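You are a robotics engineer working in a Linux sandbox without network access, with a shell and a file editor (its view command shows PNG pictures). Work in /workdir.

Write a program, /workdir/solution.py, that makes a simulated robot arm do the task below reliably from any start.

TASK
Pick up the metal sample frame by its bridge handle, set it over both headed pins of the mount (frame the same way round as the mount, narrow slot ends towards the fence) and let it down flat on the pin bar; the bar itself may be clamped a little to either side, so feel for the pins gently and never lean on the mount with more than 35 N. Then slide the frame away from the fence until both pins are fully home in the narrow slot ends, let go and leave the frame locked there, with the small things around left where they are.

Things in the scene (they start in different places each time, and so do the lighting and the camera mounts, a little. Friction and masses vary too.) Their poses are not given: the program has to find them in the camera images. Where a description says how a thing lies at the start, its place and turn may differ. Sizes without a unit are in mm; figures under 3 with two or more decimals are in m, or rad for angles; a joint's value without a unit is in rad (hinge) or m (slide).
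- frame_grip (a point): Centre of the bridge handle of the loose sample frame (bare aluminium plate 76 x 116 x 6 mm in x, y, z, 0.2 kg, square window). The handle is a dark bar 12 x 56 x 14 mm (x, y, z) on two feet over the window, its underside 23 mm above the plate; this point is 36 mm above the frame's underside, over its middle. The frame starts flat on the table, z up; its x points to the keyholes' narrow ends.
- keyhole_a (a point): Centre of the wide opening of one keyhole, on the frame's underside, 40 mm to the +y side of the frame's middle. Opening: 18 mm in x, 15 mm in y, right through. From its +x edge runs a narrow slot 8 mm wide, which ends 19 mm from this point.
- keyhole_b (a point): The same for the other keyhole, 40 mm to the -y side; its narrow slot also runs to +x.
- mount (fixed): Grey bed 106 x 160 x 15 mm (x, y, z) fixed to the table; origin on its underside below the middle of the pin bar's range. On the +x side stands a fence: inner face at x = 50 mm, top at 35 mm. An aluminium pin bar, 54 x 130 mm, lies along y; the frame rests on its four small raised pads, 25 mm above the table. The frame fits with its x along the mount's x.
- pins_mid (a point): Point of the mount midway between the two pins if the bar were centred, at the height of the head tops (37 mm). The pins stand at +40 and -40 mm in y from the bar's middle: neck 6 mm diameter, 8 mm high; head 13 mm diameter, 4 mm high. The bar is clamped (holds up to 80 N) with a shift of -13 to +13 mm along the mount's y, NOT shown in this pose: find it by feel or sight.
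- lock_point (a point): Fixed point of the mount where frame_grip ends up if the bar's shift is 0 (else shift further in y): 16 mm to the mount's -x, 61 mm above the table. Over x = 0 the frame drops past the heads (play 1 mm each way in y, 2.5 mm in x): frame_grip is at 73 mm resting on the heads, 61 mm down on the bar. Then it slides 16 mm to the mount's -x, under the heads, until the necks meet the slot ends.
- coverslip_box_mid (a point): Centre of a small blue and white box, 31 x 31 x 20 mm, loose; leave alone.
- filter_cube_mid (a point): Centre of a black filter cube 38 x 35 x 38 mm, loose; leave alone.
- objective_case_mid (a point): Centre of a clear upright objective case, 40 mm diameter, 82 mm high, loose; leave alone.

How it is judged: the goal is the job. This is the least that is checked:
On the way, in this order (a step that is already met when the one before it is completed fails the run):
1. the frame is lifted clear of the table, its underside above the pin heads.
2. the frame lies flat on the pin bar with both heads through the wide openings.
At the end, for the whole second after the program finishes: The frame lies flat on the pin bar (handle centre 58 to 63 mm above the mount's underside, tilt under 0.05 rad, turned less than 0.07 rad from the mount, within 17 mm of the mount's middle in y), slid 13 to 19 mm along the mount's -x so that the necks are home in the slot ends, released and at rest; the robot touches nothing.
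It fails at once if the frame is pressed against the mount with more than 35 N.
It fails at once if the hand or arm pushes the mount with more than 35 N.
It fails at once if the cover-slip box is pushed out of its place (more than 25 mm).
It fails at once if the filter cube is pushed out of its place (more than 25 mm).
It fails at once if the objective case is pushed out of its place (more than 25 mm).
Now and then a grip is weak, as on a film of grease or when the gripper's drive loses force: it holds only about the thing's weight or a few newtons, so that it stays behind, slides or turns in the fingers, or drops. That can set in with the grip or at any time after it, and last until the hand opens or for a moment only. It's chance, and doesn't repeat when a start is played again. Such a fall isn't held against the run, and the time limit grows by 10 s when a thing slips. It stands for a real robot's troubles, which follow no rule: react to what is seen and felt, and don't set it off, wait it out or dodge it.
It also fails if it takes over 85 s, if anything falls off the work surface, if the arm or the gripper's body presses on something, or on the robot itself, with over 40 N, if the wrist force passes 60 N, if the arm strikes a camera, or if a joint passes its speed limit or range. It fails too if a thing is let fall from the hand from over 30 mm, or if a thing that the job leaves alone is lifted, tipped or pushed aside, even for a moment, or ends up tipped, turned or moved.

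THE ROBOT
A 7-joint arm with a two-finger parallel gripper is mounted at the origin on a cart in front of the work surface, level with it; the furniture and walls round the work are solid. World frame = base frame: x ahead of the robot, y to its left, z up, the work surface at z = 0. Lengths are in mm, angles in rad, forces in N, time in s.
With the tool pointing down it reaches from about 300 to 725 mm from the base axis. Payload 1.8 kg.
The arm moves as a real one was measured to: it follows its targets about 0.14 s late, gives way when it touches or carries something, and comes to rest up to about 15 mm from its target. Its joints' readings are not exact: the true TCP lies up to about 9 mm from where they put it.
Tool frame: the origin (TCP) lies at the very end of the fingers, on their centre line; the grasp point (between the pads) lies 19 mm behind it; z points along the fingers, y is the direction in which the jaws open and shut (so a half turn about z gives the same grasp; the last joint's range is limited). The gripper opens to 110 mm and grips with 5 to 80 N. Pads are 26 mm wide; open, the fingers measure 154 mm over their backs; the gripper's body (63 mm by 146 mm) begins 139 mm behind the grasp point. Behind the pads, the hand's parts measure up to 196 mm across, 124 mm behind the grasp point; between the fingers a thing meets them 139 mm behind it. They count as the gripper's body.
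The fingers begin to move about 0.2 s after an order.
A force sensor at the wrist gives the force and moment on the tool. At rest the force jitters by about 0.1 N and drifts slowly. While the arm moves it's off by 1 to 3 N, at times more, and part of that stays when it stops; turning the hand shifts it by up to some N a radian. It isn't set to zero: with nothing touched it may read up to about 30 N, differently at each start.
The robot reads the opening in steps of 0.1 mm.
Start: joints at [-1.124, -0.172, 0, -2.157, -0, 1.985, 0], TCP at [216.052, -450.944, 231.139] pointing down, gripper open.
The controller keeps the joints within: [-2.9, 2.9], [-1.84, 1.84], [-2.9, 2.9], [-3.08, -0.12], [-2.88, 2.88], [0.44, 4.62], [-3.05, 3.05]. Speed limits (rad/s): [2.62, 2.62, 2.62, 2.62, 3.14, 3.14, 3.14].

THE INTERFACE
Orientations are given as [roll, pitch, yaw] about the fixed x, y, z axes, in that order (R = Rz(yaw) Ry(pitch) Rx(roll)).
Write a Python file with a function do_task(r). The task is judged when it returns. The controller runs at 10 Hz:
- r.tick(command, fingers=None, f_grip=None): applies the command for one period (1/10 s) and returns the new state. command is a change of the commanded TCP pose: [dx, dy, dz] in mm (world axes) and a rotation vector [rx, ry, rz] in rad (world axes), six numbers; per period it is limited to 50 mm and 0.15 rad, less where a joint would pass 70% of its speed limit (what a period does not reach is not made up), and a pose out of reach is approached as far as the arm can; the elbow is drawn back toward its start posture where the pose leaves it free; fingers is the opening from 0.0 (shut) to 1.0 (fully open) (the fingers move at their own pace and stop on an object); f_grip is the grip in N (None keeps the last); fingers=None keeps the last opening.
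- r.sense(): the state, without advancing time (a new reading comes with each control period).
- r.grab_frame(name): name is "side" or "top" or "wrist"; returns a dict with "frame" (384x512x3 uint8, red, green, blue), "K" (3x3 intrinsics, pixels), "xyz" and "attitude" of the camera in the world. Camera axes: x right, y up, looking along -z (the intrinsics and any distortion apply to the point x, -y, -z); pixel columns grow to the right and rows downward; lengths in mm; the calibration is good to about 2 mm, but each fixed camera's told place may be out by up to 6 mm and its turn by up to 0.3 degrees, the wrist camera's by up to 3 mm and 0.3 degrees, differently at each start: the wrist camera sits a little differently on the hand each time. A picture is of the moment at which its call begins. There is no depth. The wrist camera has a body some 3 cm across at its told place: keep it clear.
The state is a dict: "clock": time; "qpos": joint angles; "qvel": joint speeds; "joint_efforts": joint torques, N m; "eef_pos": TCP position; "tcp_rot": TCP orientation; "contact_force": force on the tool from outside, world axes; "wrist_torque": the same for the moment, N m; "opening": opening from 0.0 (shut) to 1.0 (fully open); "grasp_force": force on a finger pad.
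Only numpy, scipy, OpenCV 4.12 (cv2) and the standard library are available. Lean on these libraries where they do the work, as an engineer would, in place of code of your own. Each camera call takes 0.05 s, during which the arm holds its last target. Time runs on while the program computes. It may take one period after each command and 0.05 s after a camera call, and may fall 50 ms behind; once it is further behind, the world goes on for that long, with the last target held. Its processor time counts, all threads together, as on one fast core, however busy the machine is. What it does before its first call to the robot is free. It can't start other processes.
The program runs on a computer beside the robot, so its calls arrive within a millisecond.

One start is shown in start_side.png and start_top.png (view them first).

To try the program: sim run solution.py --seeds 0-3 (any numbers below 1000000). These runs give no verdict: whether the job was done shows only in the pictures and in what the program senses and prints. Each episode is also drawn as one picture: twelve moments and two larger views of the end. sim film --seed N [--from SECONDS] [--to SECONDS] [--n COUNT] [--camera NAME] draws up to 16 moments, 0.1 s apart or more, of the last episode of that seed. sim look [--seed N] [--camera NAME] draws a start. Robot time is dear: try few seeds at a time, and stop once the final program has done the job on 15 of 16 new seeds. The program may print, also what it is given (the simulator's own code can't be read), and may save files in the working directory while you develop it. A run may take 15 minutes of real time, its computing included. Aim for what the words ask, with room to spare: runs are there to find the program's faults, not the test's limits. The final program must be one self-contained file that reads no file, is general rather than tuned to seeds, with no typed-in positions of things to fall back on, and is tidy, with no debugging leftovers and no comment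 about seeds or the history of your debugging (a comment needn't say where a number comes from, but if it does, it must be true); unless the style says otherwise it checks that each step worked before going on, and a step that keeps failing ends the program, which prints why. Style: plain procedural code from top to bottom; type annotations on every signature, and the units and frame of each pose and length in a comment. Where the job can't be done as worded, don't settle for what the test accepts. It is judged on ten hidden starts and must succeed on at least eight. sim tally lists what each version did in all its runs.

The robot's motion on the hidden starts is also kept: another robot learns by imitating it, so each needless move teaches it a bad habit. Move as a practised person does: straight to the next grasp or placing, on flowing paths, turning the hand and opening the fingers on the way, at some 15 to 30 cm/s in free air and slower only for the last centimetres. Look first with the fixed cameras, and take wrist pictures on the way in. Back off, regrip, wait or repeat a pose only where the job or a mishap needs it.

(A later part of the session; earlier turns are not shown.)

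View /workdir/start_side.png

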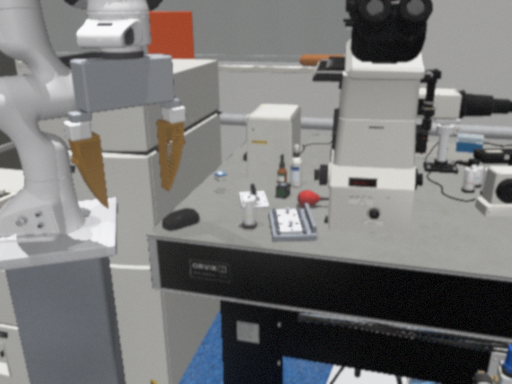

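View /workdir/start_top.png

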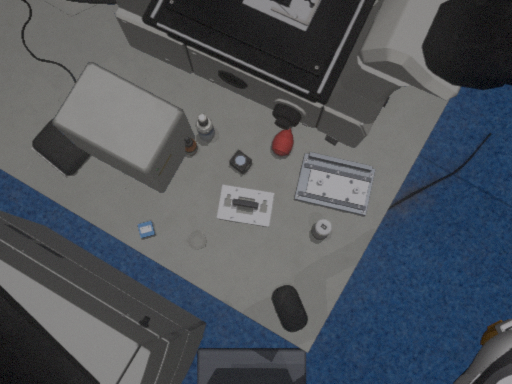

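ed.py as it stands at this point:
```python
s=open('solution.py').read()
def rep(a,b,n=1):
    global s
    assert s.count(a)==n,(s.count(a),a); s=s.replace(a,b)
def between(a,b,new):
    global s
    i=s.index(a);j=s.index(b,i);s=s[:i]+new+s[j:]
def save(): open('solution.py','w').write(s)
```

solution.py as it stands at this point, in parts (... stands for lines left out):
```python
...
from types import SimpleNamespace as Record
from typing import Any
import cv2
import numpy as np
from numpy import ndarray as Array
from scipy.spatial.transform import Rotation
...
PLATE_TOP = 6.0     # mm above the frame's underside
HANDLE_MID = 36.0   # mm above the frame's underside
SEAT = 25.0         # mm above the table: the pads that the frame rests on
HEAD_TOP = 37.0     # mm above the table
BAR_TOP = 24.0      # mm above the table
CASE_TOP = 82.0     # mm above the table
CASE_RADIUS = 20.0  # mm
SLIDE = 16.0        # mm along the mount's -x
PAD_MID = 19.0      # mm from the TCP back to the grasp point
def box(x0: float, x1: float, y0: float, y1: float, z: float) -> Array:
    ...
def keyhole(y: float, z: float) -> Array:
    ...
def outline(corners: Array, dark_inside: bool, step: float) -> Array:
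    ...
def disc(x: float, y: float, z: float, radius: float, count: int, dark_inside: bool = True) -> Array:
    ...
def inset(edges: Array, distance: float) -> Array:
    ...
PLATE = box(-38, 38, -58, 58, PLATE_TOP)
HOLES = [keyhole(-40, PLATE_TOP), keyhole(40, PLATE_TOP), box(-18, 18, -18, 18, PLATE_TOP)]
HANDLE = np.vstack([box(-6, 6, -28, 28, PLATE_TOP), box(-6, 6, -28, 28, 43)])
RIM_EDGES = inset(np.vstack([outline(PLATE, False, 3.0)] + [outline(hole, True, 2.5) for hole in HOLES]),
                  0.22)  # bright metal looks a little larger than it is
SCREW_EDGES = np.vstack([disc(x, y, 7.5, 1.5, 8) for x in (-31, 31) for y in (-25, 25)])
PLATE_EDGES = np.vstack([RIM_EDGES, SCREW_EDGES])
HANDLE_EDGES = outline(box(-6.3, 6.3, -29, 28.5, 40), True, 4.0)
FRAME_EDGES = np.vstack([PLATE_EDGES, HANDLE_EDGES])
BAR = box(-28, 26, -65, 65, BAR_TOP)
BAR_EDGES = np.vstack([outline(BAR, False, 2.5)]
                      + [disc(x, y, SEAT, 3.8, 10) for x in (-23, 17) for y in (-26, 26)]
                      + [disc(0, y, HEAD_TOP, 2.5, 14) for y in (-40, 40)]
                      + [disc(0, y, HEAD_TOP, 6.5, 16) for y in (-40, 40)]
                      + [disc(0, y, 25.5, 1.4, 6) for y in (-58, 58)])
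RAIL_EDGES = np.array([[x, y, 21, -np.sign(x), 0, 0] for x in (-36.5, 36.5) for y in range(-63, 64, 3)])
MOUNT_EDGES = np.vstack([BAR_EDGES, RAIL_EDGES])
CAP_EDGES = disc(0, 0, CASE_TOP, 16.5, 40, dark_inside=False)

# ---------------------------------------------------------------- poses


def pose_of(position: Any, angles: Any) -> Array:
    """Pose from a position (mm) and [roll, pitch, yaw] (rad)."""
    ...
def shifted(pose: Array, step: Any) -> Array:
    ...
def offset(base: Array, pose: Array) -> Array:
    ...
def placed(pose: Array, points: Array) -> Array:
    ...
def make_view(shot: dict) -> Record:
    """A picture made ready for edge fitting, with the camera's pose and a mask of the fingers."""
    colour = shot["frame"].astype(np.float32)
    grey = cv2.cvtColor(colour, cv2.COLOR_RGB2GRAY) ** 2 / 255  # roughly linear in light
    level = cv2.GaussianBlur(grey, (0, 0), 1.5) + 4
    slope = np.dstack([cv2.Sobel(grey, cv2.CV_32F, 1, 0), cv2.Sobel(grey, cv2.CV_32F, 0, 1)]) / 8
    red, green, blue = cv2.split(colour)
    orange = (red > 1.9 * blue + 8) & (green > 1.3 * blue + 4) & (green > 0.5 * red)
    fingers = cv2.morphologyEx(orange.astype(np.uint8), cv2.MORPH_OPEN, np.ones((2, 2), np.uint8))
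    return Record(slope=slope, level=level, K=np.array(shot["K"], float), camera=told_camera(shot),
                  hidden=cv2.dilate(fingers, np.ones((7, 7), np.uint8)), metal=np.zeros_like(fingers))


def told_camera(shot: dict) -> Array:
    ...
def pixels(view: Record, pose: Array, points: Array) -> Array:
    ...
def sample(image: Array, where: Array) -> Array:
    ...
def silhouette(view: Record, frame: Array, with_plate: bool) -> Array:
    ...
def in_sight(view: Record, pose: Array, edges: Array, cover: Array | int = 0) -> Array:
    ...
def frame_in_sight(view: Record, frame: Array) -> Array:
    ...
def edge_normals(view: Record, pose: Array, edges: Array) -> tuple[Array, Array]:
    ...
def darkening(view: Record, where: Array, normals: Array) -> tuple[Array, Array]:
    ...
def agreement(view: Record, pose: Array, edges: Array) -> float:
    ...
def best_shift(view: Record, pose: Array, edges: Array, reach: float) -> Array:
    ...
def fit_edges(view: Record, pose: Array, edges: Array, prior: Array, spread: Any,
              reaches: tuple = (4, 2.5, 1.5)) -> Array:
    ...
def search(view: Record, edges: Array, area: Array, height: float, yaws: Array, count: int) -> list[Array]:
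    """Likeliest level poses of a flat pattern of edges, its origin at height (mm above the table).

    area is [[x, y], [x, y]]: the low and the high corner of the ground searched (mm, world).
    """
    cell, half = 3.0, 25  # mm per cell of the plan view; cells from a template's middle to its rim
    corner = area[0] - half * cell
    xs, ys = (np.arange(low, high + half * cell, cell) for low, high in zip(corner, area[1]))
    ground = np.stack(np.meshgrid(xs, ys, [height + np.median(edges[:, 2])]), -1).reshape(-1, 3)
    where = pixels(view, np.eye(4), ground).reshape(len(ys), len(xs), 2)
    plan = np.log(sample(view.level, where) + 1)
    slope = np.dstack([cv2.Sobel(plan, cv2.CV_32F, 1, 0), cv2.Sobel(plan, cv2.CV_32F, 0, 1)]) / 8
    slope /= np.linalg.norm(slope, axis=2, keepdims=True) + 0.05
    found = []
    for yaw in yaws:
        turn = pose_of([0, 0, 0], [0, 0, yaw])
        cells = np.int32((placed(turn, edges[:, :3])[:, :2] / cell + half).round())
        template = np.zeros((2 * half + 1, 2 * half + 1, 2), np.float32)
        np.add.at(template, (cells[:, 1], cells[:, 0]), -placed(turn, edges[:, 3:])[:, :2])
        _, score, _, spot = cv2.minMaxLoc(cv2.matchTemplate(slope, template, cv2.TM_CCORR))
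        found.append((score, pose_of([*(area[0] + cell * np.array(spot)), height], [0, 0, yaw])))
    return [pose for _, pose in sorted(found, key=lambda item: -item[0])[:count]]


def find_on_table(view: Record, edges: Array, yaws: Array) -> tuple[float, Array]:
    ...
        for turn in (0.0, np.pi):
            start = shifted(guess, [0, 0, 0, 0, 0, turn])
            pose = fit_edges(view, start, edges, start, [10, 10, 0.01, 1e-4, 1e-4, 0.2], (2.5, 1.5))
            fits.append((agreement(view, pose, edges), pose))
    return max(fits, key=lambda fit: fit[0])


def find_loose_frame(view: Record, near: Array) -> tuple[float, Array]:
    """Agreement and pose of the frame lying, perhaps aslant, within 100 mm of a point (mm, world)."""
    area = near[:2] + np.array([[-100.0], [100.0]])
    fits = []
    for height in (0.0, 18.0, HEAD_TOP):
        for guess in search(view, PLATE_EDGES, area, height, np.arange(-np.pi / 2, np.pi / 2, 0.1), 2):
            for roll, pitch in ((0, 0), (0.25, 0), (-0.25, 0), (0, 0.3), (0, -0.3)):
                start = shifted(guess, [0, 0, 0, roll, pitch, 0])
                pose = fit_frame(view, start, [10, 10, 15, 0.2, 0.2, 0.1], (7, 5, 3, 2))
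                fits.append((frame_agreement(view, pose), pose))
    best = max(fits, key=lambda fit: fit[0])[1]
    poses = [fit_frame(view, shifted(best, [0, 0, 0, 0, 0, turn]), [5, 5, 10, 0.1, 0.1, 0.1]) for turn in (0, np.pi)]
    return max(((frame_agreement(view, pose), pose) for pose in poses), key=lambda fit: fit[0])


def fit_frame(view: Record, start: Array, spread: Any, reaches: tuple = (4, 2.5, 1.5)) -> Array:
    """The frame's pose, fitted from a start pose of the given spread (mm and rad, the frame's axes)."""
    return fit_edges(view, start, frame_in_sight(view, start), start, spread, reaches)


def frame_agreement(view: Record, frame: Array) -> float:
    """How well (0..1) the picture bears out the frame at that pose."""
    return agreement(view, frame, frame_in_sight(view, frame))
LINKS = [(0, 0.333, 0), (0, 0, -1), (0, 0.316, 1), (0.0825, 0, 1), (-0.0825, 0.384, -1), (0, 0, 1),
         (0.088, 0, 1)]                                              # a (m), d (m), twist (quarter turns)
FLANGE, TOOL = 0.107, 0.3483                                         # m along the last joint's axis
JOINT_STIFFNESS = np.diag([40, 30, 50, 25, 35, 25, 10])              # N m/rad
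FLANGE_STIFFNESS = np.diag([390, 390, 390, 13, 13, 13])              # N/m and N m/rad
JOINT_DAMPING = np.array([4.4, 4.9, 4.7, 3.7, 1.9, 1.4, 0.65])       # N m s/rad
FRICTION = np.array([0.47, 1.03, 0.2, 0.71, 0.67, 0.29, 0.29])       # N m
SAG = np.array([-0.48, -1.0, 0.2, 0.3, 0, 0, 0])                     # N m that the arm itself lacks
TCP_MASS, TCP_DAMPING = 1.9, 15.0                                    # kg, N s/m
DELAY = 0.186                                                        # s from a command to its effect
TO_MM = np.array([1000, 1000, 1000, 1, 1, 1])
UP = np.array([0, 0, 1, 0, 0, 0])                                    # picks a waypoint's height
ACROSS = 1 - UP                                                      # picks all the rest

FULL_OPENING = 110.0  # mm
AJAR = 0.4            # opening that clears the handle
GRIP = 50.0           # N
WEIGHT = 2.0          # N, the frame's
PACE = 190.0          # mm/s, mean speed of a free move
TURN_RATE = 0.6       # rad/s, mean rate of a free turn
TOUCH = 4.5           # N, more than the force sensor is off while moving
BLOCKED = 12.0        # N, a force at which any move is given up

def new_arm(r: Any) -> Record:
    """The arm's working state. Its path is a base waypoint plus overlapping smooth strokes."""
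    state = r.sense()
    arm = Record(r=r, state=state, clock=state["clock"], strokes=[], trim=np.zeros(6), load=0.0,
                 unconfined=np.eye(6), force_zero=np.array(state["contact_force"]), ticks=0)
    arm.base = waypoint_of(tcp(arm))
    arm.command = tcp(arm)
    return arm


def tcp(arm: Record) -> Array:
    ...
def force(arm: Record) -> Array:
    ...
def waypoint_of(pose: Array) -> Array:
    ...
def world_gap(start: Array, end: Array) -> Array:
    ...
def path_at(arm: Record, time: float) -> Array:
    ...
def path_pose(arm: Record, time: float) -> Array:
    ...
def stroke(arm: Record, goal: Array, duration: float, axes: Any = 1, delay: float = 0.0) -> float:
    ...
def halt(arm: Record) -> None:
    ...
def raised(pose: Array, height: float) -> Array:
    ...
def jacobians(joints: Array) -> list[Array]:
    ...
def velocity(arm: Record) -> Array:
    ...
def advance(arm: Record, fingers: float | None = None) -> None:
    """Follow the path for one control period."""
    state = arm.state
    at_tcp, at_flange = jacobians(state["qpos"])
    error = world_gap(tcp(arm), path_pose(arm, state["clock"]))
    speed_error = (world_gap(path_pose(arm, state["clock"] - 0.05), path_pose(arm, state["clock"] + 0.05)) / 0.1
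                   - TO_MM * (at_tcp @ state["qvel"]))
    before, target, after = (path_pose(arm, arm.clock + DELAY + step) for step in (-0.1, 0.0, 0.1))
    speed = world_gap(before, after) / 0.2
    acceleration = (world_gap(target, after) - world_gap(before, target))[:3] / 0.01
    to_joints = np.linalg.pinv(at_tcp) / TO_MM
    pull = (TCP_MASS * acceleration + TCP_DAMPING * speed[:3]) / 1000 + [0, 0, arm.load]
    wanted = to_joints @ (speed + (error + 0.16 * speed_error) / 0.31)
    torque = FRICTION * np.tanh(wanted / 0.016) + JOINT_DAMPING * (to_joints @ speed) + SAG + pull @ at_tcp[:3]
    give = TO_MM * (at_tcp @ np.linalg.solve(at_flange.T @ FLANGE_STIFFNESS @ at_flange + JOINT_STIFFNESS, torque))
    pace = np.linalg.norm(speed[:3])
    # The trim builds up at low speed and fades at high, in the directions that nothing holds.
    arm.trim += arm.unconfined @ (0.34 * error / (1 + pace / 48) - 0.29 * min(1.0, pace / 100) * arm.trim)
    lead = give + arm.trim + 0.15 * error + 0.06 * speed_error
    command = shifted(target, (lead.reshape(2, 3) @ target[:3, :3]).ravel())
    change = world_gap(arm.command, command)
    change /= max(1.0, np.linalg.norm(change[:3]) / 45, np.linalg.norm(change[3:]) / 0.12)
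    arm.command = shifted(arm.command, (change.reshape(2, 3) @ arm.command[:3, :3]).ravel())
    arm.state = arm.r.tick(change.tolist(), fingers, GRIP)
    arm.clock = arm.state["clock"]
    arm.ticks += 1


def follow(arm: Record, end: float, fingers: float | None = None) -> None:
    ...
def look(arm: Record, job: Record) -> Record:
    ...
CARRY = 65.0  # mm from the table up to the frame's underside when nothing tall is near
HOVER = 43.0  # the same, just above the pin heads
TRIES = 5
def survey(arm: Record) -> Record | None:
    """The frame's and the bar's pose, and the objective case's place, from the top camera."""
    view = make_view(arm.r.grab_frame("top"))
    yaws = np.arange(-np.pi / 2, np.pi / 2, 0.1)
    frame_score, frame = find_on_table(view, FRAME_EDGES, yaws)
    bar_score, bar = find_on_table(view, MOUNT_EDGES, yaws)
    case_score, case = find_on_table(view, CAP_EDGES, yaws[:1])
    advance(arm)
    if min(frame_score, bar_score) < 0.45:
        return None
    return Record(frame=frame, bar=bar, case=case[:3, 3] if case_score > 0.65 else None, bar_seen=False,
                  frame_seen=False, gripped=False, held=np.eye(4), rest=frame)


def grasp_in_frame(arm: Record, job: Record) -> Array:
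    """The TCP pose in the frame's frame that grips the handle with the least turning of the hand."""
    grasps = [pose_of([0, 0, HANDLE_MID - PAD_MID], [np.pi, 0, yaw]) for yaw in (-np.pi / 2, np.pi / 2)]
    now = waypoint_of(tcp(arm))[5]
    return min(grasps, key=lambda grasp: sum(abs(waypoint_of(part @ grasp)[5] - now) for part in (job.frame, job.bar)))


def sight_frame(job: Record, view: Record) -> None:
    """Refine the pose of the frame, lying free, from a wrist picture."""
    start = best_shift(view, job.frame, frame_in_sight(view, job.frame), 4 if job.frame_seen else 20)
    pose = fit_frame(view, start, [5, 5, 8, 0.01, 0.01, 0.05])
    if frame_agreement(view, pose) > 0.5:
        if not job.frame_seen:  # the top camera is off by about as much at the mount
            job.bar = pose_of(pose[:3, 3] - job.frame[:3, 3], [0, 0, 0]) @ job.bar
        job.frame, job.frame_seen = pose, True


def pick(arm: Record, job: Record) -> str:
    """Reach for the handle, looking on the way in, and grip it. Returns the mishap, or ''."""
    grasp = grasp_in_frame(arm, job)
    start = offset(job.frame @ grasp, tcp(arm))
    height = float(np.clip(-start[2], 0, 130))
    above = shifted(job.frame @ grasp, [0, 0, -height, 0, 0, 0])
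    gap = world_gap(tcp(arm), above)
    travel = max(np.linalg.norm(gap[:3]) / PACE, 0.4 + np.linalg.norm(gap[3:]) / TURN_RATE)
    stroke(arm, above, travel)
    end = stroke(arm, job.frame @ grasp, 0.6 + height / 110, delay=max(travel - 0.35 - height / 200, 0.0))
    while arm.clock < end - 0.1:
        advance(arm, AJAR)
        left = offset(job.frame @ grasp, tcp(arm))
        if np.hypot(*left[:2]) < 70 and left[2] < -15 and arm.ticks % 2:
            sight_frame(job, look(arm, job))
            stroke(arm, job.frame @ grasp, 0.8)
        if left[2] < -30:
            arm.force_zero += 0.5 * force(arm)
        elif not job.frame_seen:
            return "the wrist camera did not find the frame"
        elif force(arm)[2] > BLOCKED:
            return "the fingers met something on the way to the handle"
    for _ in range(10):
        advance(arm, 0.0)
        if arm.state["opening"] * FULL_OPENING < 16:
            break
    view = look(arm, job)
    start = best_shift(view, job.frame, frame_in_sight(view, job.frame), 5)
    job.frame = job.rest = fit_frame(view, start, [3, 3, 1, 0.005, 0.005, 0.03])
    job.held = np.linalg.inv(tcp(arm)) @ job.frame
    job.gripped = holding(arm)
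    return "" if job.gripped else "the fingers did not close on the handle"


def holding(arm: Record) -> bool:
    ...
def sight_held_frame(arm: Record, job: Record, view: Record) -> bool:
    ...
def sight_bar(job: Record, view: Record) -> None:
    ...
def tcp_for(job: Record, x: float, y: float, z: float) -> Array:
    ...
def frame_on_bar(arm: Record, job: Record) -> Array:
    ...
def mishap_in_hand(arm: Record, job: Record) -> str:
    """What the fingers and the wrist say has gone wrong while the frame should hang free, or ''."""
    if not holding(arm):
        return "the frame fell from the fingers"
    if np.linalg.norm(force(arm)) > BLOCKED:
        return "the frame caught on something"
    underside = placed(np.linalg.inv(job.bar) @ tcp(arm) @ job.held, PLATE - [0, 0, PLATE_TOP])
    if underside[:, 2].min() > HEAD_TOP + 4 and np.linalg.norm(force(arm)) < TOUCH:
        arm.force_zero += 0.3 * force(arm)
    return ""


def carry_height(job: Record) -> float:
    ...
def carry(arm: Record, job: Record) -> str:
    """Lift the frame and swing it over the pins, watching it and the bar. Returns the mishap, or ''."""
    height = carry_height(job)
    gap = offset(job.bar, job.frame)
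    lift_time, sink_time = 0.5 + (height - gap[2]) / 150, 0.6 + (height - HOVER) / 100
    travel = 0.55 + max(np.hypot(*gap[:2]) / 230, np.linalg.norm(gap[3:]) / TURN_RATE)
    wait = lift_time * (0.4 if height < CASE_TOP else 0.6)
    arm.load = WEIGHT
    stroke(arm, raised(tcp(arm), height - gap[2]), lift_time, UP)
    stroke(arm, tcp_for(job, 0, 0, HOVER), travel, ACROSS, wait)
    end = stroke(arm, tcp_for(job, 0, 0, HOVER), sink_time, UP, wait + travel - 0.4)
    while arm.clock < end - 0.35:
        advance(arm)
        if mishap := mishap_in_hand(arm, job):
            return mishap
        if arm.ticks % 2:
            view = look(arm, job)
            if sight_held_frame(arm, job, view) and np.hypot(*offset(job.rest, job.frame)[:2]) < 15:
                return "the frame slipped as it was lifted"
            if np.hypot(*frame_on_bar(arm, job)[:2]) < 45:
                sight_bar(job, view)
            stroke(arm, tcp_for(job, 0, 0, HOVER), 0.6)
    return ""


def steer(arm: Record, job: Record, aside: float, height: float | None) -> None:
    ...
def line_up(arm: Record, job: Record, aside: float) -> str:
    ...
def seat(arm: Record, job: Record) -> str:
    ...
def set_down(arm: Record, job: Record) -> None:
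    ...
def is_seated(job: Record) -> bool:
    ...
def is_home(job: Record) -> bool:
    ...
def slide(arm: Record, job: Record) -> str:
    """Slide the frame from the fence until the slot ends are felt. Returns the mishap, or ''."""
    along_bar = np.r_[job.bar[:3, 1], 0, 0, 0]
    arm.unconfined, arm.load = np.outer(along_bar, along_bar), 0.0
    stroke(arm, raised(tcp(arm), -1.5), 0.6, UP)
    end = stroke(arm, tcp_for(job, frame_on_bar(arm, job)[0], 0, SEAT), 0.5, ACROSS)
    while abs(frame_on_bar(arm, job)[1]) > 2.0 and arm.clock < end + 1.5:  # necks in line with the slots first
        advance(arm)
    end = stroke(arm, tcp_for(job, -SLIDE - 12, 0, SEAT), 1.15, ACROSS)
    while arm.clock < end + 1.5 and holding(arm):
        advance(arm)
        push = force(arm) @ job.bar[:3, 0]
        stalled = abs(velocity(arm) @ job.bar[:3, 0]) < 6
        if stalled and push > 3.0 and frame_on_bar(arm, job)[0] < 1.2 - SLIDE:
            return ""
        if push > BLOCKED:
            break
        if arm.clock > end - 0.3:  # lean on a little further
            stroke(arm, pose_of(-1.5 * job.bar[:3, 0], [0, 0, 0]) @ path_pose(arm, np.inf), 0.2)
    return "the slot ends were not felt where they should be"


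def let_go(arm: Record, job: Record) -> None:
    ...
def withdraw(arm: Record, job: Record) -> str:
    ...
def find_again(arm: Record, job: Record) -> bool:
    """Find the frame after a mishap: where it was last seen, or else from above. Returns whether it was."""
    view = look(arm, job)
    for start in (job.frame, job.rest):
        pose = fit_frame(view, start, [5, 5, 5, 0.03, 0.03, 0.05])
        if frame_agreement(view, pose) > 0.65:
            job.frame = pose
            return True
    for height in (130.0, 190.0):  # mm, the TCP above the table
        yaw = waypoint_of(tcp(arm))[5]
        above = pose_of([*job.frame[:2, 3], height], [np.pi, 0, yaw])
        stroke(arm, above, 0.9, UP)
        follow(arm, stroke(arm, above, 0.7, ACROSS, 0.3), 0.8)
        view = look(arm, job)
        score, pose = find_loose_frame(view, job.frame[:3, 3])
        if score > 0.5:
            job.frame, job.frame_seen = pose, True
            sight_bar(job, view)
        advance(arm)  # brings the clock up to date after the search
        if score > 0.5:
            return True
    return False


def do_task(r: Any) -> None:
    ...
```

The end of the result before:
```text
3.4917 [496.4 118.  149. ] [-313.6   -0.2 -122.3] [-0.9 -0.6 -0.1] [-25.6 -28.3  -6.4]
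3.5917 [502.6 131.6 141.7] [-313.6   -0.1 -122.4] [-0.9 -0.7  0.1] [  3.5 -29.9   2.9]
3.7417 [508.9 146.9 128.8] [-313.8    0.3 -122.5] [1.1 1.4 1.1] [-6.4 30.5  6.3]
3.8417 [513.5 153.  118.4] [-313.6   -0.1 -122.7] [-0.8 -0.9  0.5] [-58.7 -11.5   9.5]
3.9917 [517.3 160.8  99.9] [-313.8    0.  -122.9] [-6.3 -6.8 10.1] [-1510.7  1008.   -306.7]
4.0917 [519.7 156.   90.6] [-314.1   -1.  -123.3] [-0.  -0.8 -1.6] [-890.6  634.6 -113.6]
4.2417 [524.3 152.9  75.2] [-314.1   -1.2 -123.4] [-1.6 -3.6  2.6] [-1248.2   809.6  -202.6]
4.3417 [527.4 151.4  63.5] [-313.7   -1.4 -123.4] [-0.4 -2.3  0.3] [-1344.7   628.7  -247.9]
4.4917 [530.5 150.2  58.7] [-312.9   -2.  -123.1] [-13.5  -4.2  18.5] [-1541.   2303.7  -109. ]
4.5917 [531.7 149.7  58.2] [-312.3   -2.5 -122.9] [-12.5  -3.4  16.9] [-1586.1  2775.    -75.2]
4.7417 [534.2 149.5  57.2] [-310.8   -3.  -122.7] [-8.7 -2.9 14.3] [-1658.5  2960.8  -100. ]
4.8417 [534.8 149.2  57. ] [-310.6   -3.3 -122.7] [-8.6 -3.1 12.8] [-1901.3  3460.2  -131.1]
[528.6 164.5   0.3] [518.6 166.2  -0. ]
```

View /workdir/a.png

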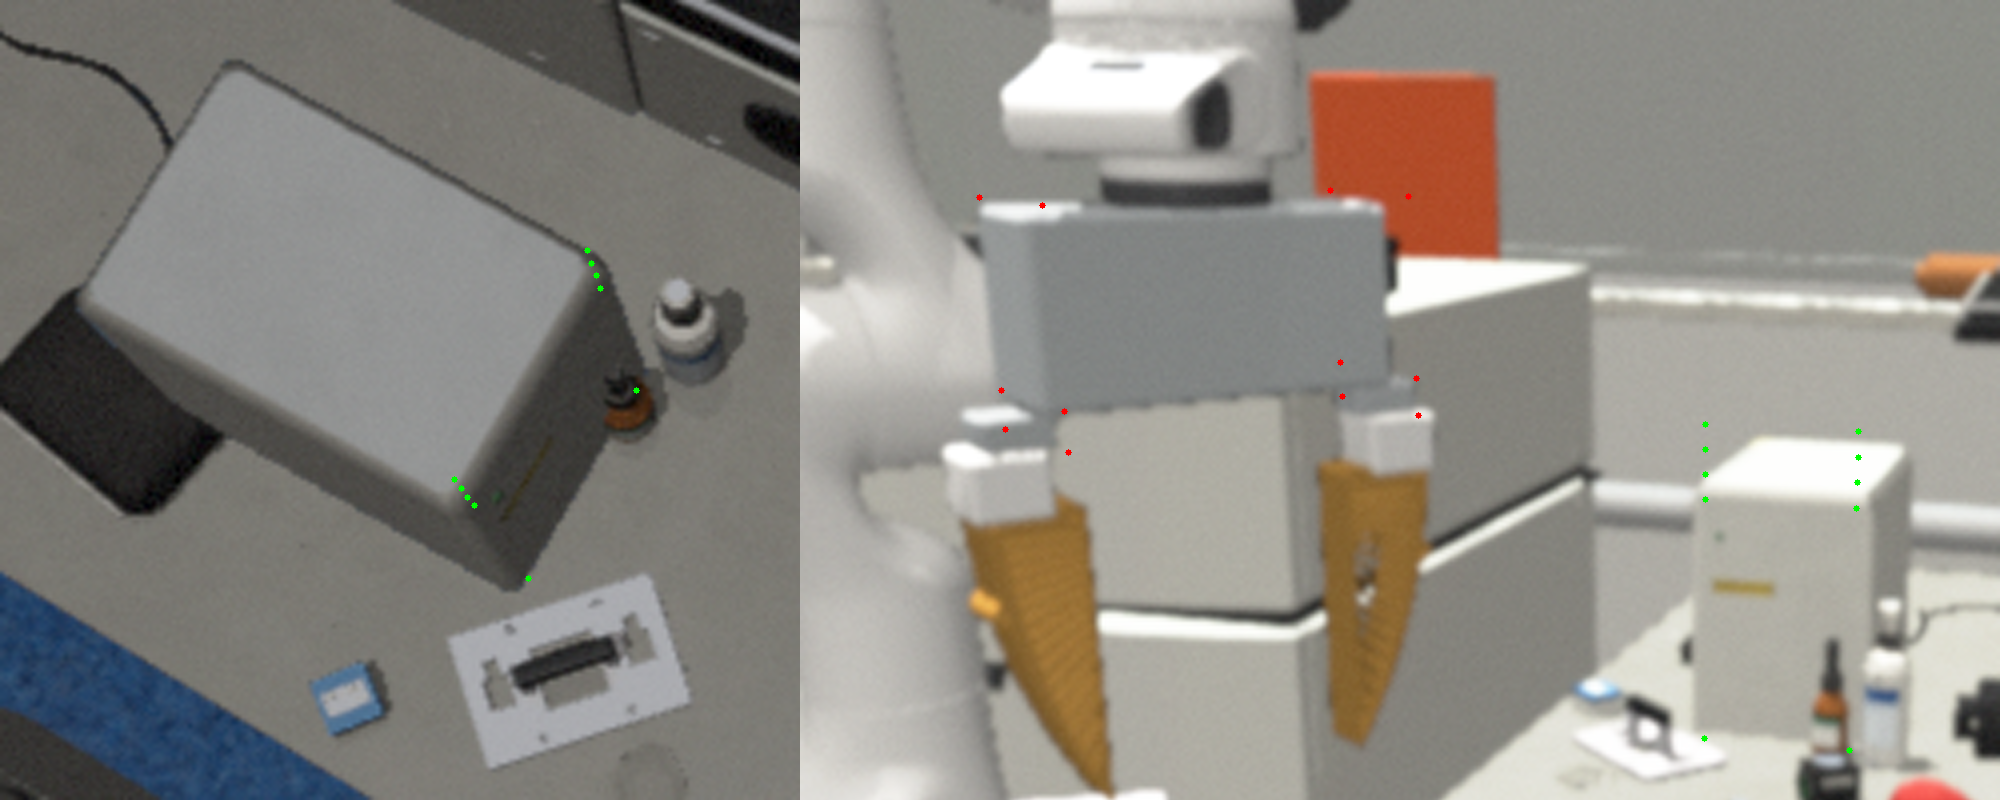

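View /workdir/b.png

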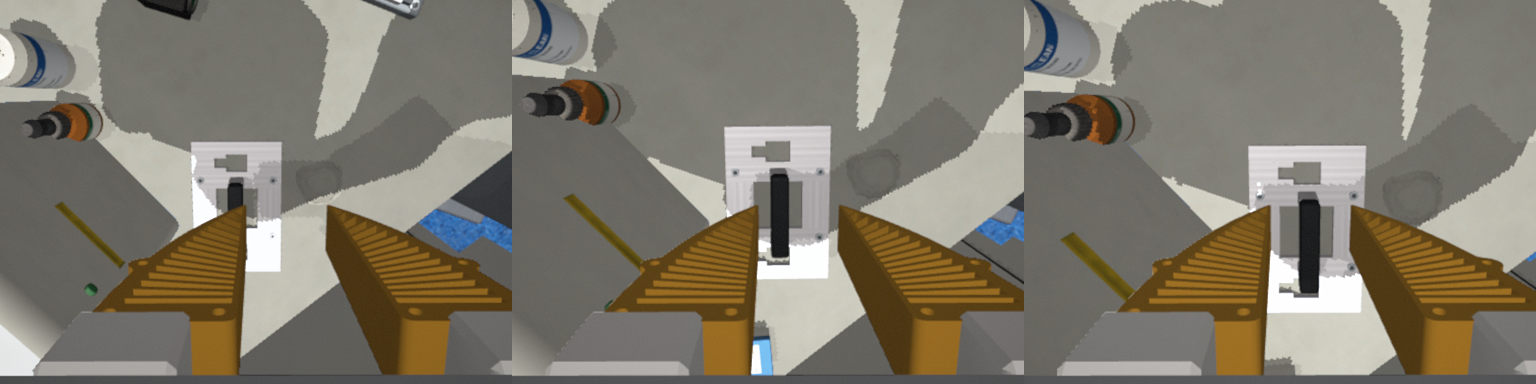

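```bash
cd /workdir; python3 - <<'E'
from ed import *
rep('''    cell, half = 3.0, 25  # mm per cell of the plan view; cells from a template's middle to its rim
''','''    half = 25  # cells from a template's middle to its rim
    cell = max(3.0, np.linalg.norm(edges[:, :2], axis=1).max() / (half - 1))  # mm per cell of the plan view
''')
save()
E
cat > t7.py <<'E'
import pickle,glob,time
from solution import *
np.set_printoptions(precision=2,suppress=True,linewidth=220)
V=[make_view(pickle.load(open(f,'rb'))['top']) for f in sorted(glob.glob('d/s*.pk'))]
Y=np.arange(-np.pi/2,np.pi/2,.1)
for w in (54,56,58,60):
  print(w,[round(np.mean([find_on_table(v,outline(box(-w,w,-l,l,213),False,6),np.array([-.55,-.45,-.35]))[0] for v in V[::2]]),2) for l in (88,91,94,97,100,103)])
E
python3 t7.py
```

```text
54 [np.float64(0.46), np.float64(0.46), np.float64(0.46), np.float64(0.45), np.float64(0.55), np.float64(0.53)]
56 [np.float64(0.53), np.float64(0.53), np.float64(0.52), np.float64(0.51), np.float64(0.57), np.float64(0.55)]
58 [np.float64(0.47), np.float64(0.46), np.float64(0.47), np.float64(0.5), np.float64(0.56), np.float64(0.54)]
60 [np.float64(0.41), np.float64(0.4), np.float64(0.42), np.float64(0.37), np.float64(0.55), np.float64(0.49)]
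```

```bash
cd /workdir; cat > t7.py <<'E'
import pickle,glob,time
from solution import *
np.set_printoptions(precision=2,suppress=True,linewidth=220)
Y=np.arange(-np.pi/2,np.pi/2,.1);E=outline(box(-57,57,-101,101,213),False,6);ims=[]
for f in sorted(glob.glob('d/s*.pk')):
    sh=pickle.load(open(f,'rb'))['top'];v=make_view(sh);t=time.time();sc,T=find_on_table(v,E,Y)
    print(f,round(sc,2),T[:2,3],np.arctan2(T[1,0],T[0,0]).round(2),placed(T,box(-60,60,-105,105,0))[[0,2],:2].ravel(),round(time.time()-t,2))
    im=cv2.resize(sh['frame'][40:220,30:230,::-1],None,fx=2.4,fy=2.4)
    for z in (0,213):
        cv2.polylines(im,[np.int32((pixels(v,T,box(-61,61,-105,105,z))-[30,40]+.5)*2.4)],True,(0,0,255))
    ims.append(im)
cv2.imwrite('a.png',np.vstack([np.hstack(ims[i:i+4]) for i in range(0,16,4)]))
E
python3 t7.py
```

View /workdir/a.png

```text
d/s0.pk 0.57 [675.19 259.51] -0.49 [572.7  195.31 777.67 323.71] 0.14
d/s1.pk 0.57 [666.1  265.29] -0.49 [563.79 200.81 768.4  329.77] 0.13
d/s10.pk 0.58 [ 700.46 -254.97] 2.7 [ 799.25 -185.22  601.67 -324.73] 0.12
d/s11.pk 0.58 [662.81 258.71] -0.49 [560.59 194.09 765.03 323.33] 0.13
d/s2.pk 0.57 [675.57 261.5 ] -0.49 [573.19 197.12 777.95 325.87] 0.13
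d/s20.pk 0.45 [ 701.87 -260.36] 2.7 [ 800.77 -190.77  602.97 -329.96] 0.13
d/s23.pk 0.55 [672.05 256.06] 2.65 [774.52 320.28 569.57 191.84] 0.13
d/s25.pk 0.56 [663.22 256.15] -0.49 [561.14 191.31 765.3  320.99] 0.13
d/s3.pk 0.59 [ 701.99 -261.27] -0.44 [ 603.   -330.74  800.97 -191.79] 0.13
d/s4.pk 0.55 [ 692.43 -256.43] -0.44 [ 593.16 -325.5   791.69 -187.35] 0.14
d/s5.pk 0.59 [ 700.57 -257.88] 2.7 [ 799.48 -188.31  601.65 -327.46] 0.13
d/s51.pk 0.56 [666.96 262.15] -0.49 [564.55 197.83 769.37 326.47] 0.13
d/s6.pk 0.57 [ 704.01 -256.35] 2.71 [ 802.49 -186.16  605.53 -326.54] 0.13
d/s7.pk 0.58 [670.37 260.06] -0.49 [568.25 195.28 772.49 324.85] 0.14
d/s8.pk 0.51 [505.83 243.25] 2.62 [610.42 303.96 401.24 182.54] 0.13
d/s9.pk 0.57 [677.63 260.94] 2.65 [780.1  325.17 575.16 196.71] 0.13
```

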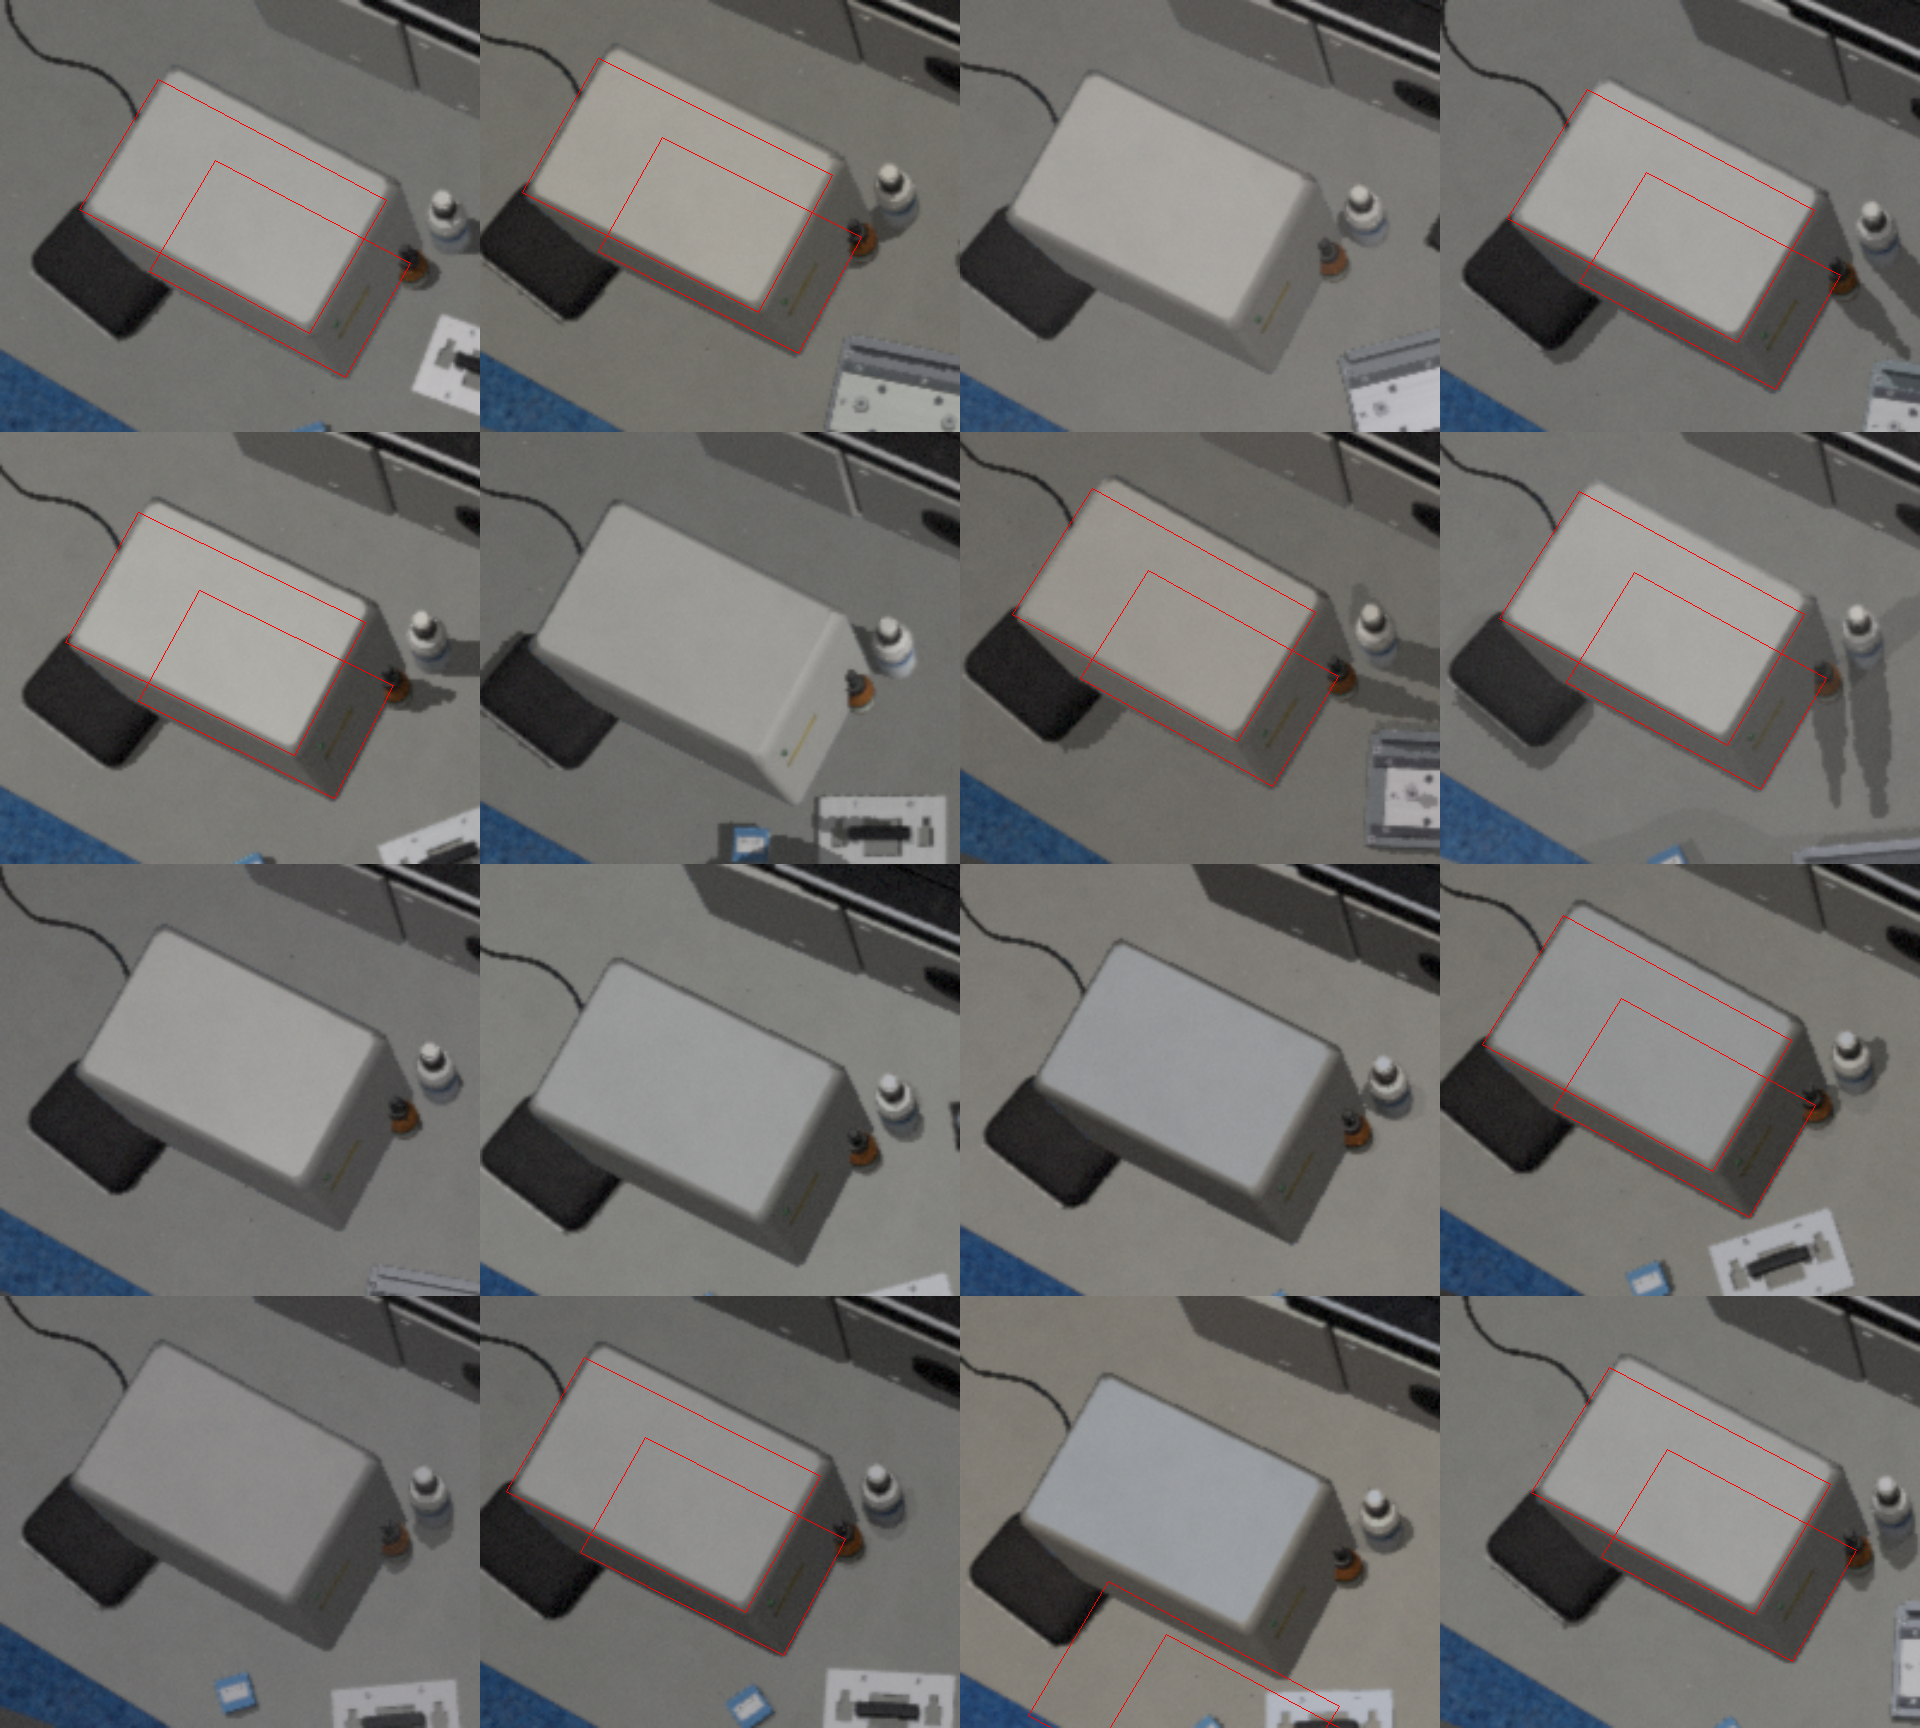

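```bash
cd /workdir; python3 - <<'E'
import pickle,glob
from solution import *
np.set_printoptions(precision=2,suppress=True,linewidth=220)
V=[make_view(pickle.load(open(f,'rb'))['top']) for f in sorted(glob.glob('d/s*.pk'))]
for w in (62,63,64,65,66):
  print(w,np.array([np.mean([find_on_table(v,outline(box(-w,w,-l,l,213),False,6),np.array([-.55,-.45]))[0] for v in V[::2]]) for l in (99,100,101,102)]))
E
sed -i 's/box(-57,57,-101,101/box(-64,64,-101,101/; s/box(-60,60/box(-68,68/; s/box(-61,61/box(-68,68/' t7.py; python3 t7.py
```

```text
62 [0.52 0.55 0.55 0.5 ]
63 [0.55 0.57 0.57 0.55]
64 [0.64 0.63 0.66 0.63]
65 [0.74 0.77 0.76 0.73]
66 [0.78 0.8  0.8  0.79]
d/s0.pk 0.66 [683.47 254.63] 2.62 [794.67 311.93 572.26 197.34] 0.12
d/s1.pk 0.71 [673.92 260.8 ] 2.63 [784.84 318.65 563.   202.95] 0.13
d/s10.pk 0.67 [678.95 255.7 ] -0.52 [567.82 198.26 790.08 313.14] 0.14
d/s11.pk 0.72 [669.98 254.29] 2.68 [777.89 317.57 562.07 191.02] 0.14
d/s2.pk 0.68 [684.07 256.79] -0.52 [573.11 199.03 795.03 314.56] 0.13
d/s20.pk 0.57 [675.9  248.85] 2.68 [783.4  312.83 568.41 184.86] 0.14
d/s23.pk 0.67 [680.93 251.21] -0.52 [569.99 193.41 791.87 309.02] 0.14
d/s25.pk 0.68 [670.66 254.09] 2.64 [780.96 313.11 560.36 195.07] 0.13
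d/s3.pk 0.67 [678.29 250.81] 2.63 [789.28 308.53 567.3  193.09] 0.13
d/s4.pk 0.67 [672.15 253.16] -0.52 [560.85 196.05 783.45 310.27] 0.14
d/s5.pk 0.67 [676.64 252.53] 2.62 [787.96 309.6  565.32 195.46] 0.14
d/s51.pk 0.65 [675.46 257.74] 2.62 [786.75 314.86 564.17 200.61] 0.14
d/s6.pk 0.61 [675.88 254.65] 2.66 [784.5  316.71 567.27 192.58] 0.14
d/s7.pk 0.67 [678.91 255.61] -0.51 [568.11 197.53 789.7  313.69] 0.13
d/s8.pk 0.65 [677.39 252.45] -0.52 [566.15 195.22 788.63 309.67] 0.14
d/s9.pk 0.68 [684.34 257.27] -0.48 [575.65 195.35 793.04 319.19] 0.12
```

```bash
cd /workdir; sed -i 's/box(-64,64,-101,101/box(-66,66,-100.5,100.5/; s/box(-68,68/box(-70,70/g' t7.py; python3 t7.py
python3 - <<'E'
from ed import *
rep('''CAP_EDGES =''','''SUPPLY = np.array([70.0, 105.0, 215.0])  # mm: half width, half length and height of the tall supply box
SUPPLY_EDGES = outline(box(-66, 66, -100.5, 100.5, 213), False, 6.0)  # its lid
CAP_EDGES =''')
rep('''    advance(arm)
    if min(frame_score''','''    supply_score, supply = find_on_table(view, SUPPLY_EDGES, yaws)
    advance(arm)
    if min(frame_score''')
between("    return Record(frame=frame","\n\ndef sight_frame",'''    return Record(frame=frame, frame_seen=False, bar=bar, bar_seen=False,
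                  case=case[:3, 3] if case_score > 0.65 else None, supply=supply if supply_score > 0.55 else None,
                  rest=frame, held=np.eye(4), gripped=False)


def room_by_supply(job: Record, grasp: Array) -> float:
    """Least gap (mm) between the hand and the supply box during the job, with that grasp."""
    if job.supply is None:
        return np.inf
    start, goal = raised(job.frame, CARRY), raised(job.bar, CARRY)
    frames = [shifted(start, share * offset(start, goal)) for share in (0.0, 0.15, 0.3, 0.7, 1.0)]
    frames += [job.frame, raised(job.frame, CARRY / 2), raised(job.bar, SEAT)]
    hand = np.vstack([placed(np.linalg.inv(job.supply) @ frame @ grasp, HAND) for frame in frames])
    return float(np.linalg.norm((np.abs(hand) - SUPPLY).clip(0), axis=1).min())


def choose_grasp(arm: Record, job: Record) -> Array:
    """The TCP pose, in the frame's frame, with which to grip the handle.

    It needs the least turning of the hand, and leans along the handle only to clear the supply box.
    """
    now = waypoint_of(tcp(arm))[5]
    upright = min((pose_of([0, 0, HANDLE_MID], [np.pi, 0, yaw]) for yaw in (-np.pi / 2, np.pi / 2)),
                  key=lambda grip: sum(abs(waypoint_of(part @ grip)[5] - now) for part in (job.frame, job.bar)))
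    grasps = []
    for lean in sorted(np.linspace(-0.5, 0.5, 11), key=abs):
        grasps.append(shifted(shifted(upright, [0, 0, 0, 0, lean, 0]), [0, 0, PAD_MID, 0, 0, 0]))
        if room_by_supply(job, grasps[-1]) > 10:
            return grasps[-1]
    return max(grasps, key=lambda grasp: room_by_supply(job, grasp))
''')
rep("grasp_in_frame(arm, job)","choose_grasp(arm, job)")
rep('''TRIES = 5
''','''TRIES = 5
# Points round the fingers when ajar, their carriages and the gripper's body (mm, tool frame).
HAND = np.vstack([outline(box(-x, x, -y, y, -back), True, 8.0)[:, :3]
                  for x, y, back in ((16, 45, 70), (22, 66, 112), (22, 66, 135), (32, 73, 158), (32, 73, 195),
                                     (32, 73, 230))])
''')
# flip
between("def find_loose_frame","\n\ndef fit_frame",'''def find_loose_frame(view: Record, last: Array) -> tuple[float, Array]:
    """Agreement and pose of the fallen frame, perhaps aslant, within 100 mm and 1 rad of its last pose."""
    area = last[:2, 3] + np.array([[-100.0], [100.0]])
    yaws = np.arctan2(last[1, 0], last[0, 0]) + np.linspace(-1, 1, 21)
    fits = []
    for height in (0.0, 18.0, HEAD_TOP):
        for guess in search(view, PLATE_EDGES, area, height, yaws, 2):
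            for roll, pitch in ((0, 0), (0.3, 0), (-0.3, 0), (0, 0.35), (0, -0.35)):
                start = shifted(guess, [0, 0, 0, roll, pitch, 0])
                pose = fit_frame(view, start, [10, 10, 15, 0.2, 0.2, 0.1], (7, 5, 3, 2))
                fits.append((frame_agreement(view, pose), pose))
    pose = fit_frame(view, max(fits, key=lambda fit: fit[0])[1], [5, 5, 10, 0.1, 0.1, 0.1])
    return frame_agreement(view, pose), pose
''')
rep("find_loose_frame(view, job.frame[:3, 3])","find_loose_frame(view, job.frame)")
rep("(red > 1.9 * blue + 8) & (green > 1.3 * blue + 4)","(red > 1.7 * blue + 5) & (green > 1.2 * blue + 2)")
# gentle closing
rep("GRIP = 50.0           # N","GENTLE_GRIP = 10.0    # N, while the fingers close and the handle centres between them\nFIRM_GRIP = 40.0      # N")
rep("trim=np.zeros(6), load=0.0,","trim=np.zeros(6), load=0.0, grip=GENTLE_GRIP,")
rep("fingers, GRIP)","fingers, arm.grip)")
rep('''    while arm.clock < end - 0.1:
        advance(arm, AJAR)
        left = offset(job.frame @ grasp, tcp(arm))
''','''    arm.grip, left = GENTLE_GRIP, start
    while arm.clock < end - 0.25 or (arm.clock < end + 1.5 and np.linalg.norm(left[:3]) > 3):
        advance(arm, AJAR)
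        left = offset(job.frame @ grasp, tcp(arm))
''')
rep('''        if left[2] < -30:
            arm.force_zero += 0.5 * force(arm)
        elif not job.frame_seen:
            return "the wrist camera did not find the frame"
        elif force(arm)[2] > BLOCKED:
            return "the fingers met something on the way to the handle"
''','''        if np.linalg.norm(force(arm)) > BLOCKED:
            return "the hand met something on the way to the handle"
        if left[2] < -30:
            arm.force_zero += 0.3 * force(arm)
        elif not job.frame_seen:
            return "the wrist camera did not find the frame"
''')
rep('''    arm.load = WEIGHT
''','''    arm.load, arm.grip = WEIGHT, FIRM_GRIP
''')
rep('''    arm.unconfined, arm.load = np.outer(along_bar, along_bar), 0.0
''','''    arm.unconfined, arm.load, arm.grip = np.outer(along_bar, along_bar), 0.0, FIRM_GRIP
''')
save()
E
python3 - <<'E'
import pickle,glob,time
from solution import *
class R:
    def __init__(s,d): s.d=d
    def sense(s): return s.d['s']
    def grab_frame(s,n): return s.d[n]
    def tick(s,*a): return s.d['s']
for f in sorted(glob.glob('d/s*.pk')):
    a=new_arm(R(pickle.load(open(f,'rb'))));j=survey(a);t=time.time();g=choose_grasp(a,j);print(f,np.round(waypoint_of(g),2),round(room_by_supply(j,g)),round(room_by_supply(j,pose_of([0,0,17],[np.pi,0,-np.pi/2]))),carry_height(j),round(time.time()-t,3))
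E
```

```text
d/s0.pk 0.8 [683.23 254.87] -0.49 [571.89 195.48 794.57 314.27] 0.13
d/s1.pk 0.82 [673.82 260.84] -0.49 [562.66 201.11 784.99 320.57] 0.12
d/s10.pk 0.79 [678.41 255.91] -0.49 [567.07 196.52 789.76 315.3 ] 0.12
d/s11.pk 0.82 [670.44 254.06] -0.49 [559.4  194.11 781.49 314.  ] 0.12
d/s2.pk 0.83 [683.81 256.91] -0.49 [572.57 197.32 795.05 316.5 ] 0.13
d/s20.pk 0.66 [676.25 249.68] -0.49 [565.16 189.81 787.34 309.55] 0.13
d/s23.pk 0.79 [680.3  251.34] -0.49 [568.89 192.08 791.72 310.61] 0.13
d/s25.pk 0.79 [672.07 253.67] 2.66 [782.96 313.92 561.19 193.41] 0.13
d/s3.pk 0.82 [678.12 250.94] -0.49 [567.01 191.1  789.22 310.78] 0.12
d/s4.pk 0.8 [672.41 253.93] -0.49 [561.13 194.41 783.68 313.45] 0.12
d/s5.pk 0.81 [676.71 252.59] 2.65 [788.   312.07 565.41 193.11] 0.13
d/s51.pk 0.81 [675.37 258.01] -0.49 [564.04 198.58 786.69 317.44] 0.13
d/s6.pk 0.79 [677.61 253.8 ] -0.49 [566.53 193.91 788.69 313.69] 0.12
d/s7.pk 0.82 [678.65 255.67] -0.49 [567.66 195.62 789.64 315.73] 0.12
d/s8.pk 0.8 [677.69 252.52] -0.49 [566.32 193.17 789.06 311.87] 0.13
d/s9.pk 0.81 [685.59 256.59] -0.49 [574.31 197.08 796.87 316.1 ] 0.12
d/s0.pk [-0.   -0.   17.    3.14  0.   -1.57] 71 71 65.0 0.009
d/s1.pk [-0.   -0.   17.    3.14  0.   -1.57] 67 67 65.0 0.007
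d/s10.pk [-0.   -0.   17.    3.14  0.   -1.57] 73 73 65.0 0.007
d/s11.pk [-0.   -0.   17.    3.14  0.   -1.57] 101 101 65.0 0.008
d/s2.pk [-0.   -0.   17.    3.14  0.   -1.57] 52 52 65.0 0.006
d/s20.pk [-0.   -0.   17.    3.14  0.   -1.57] 28 28 65.0 0.007
d/s23.pk [-0.   -0.   17.    3.14  0.   -1.57] 97 97 65.0 0.007
d/s25.pk [-0.   -0.   17.    3.14  0.   -1.57] 84 84 107.0 0.004
d/s3.pk [-0.   -0.   17.    3.14  0.   -1.57] 77 77 65.0 0.007
d/s4.pk [-0.   -0.   17.    3.14  0.   -1.57] 34 34 65.0 0.01
d/s5.pk [-0.   -0.   17.    3.14  0.   -1.57] 115 115 65.0 0.01
d/s51.pk [-0.    7.4  18.5   3.14  0.4  -1.57] 14 0 65.0 0.012
d/s6.pk [-0.   -0.   17.    3.14  0.   -1.57] 27 27 65.0 0.006
d/s7.pk [-0.   -0.   17.    3.14  0.   -1.57] 54 54 65.0 0.004
d/s8.pk [-0.    1.9  17.09  3.14  0.1  -1.57] 13 1 65.0 0.007
d/s9.pk [-0.   -0.   17.    3.14  0.   -1.57] 94 94 65.0 0.007
```

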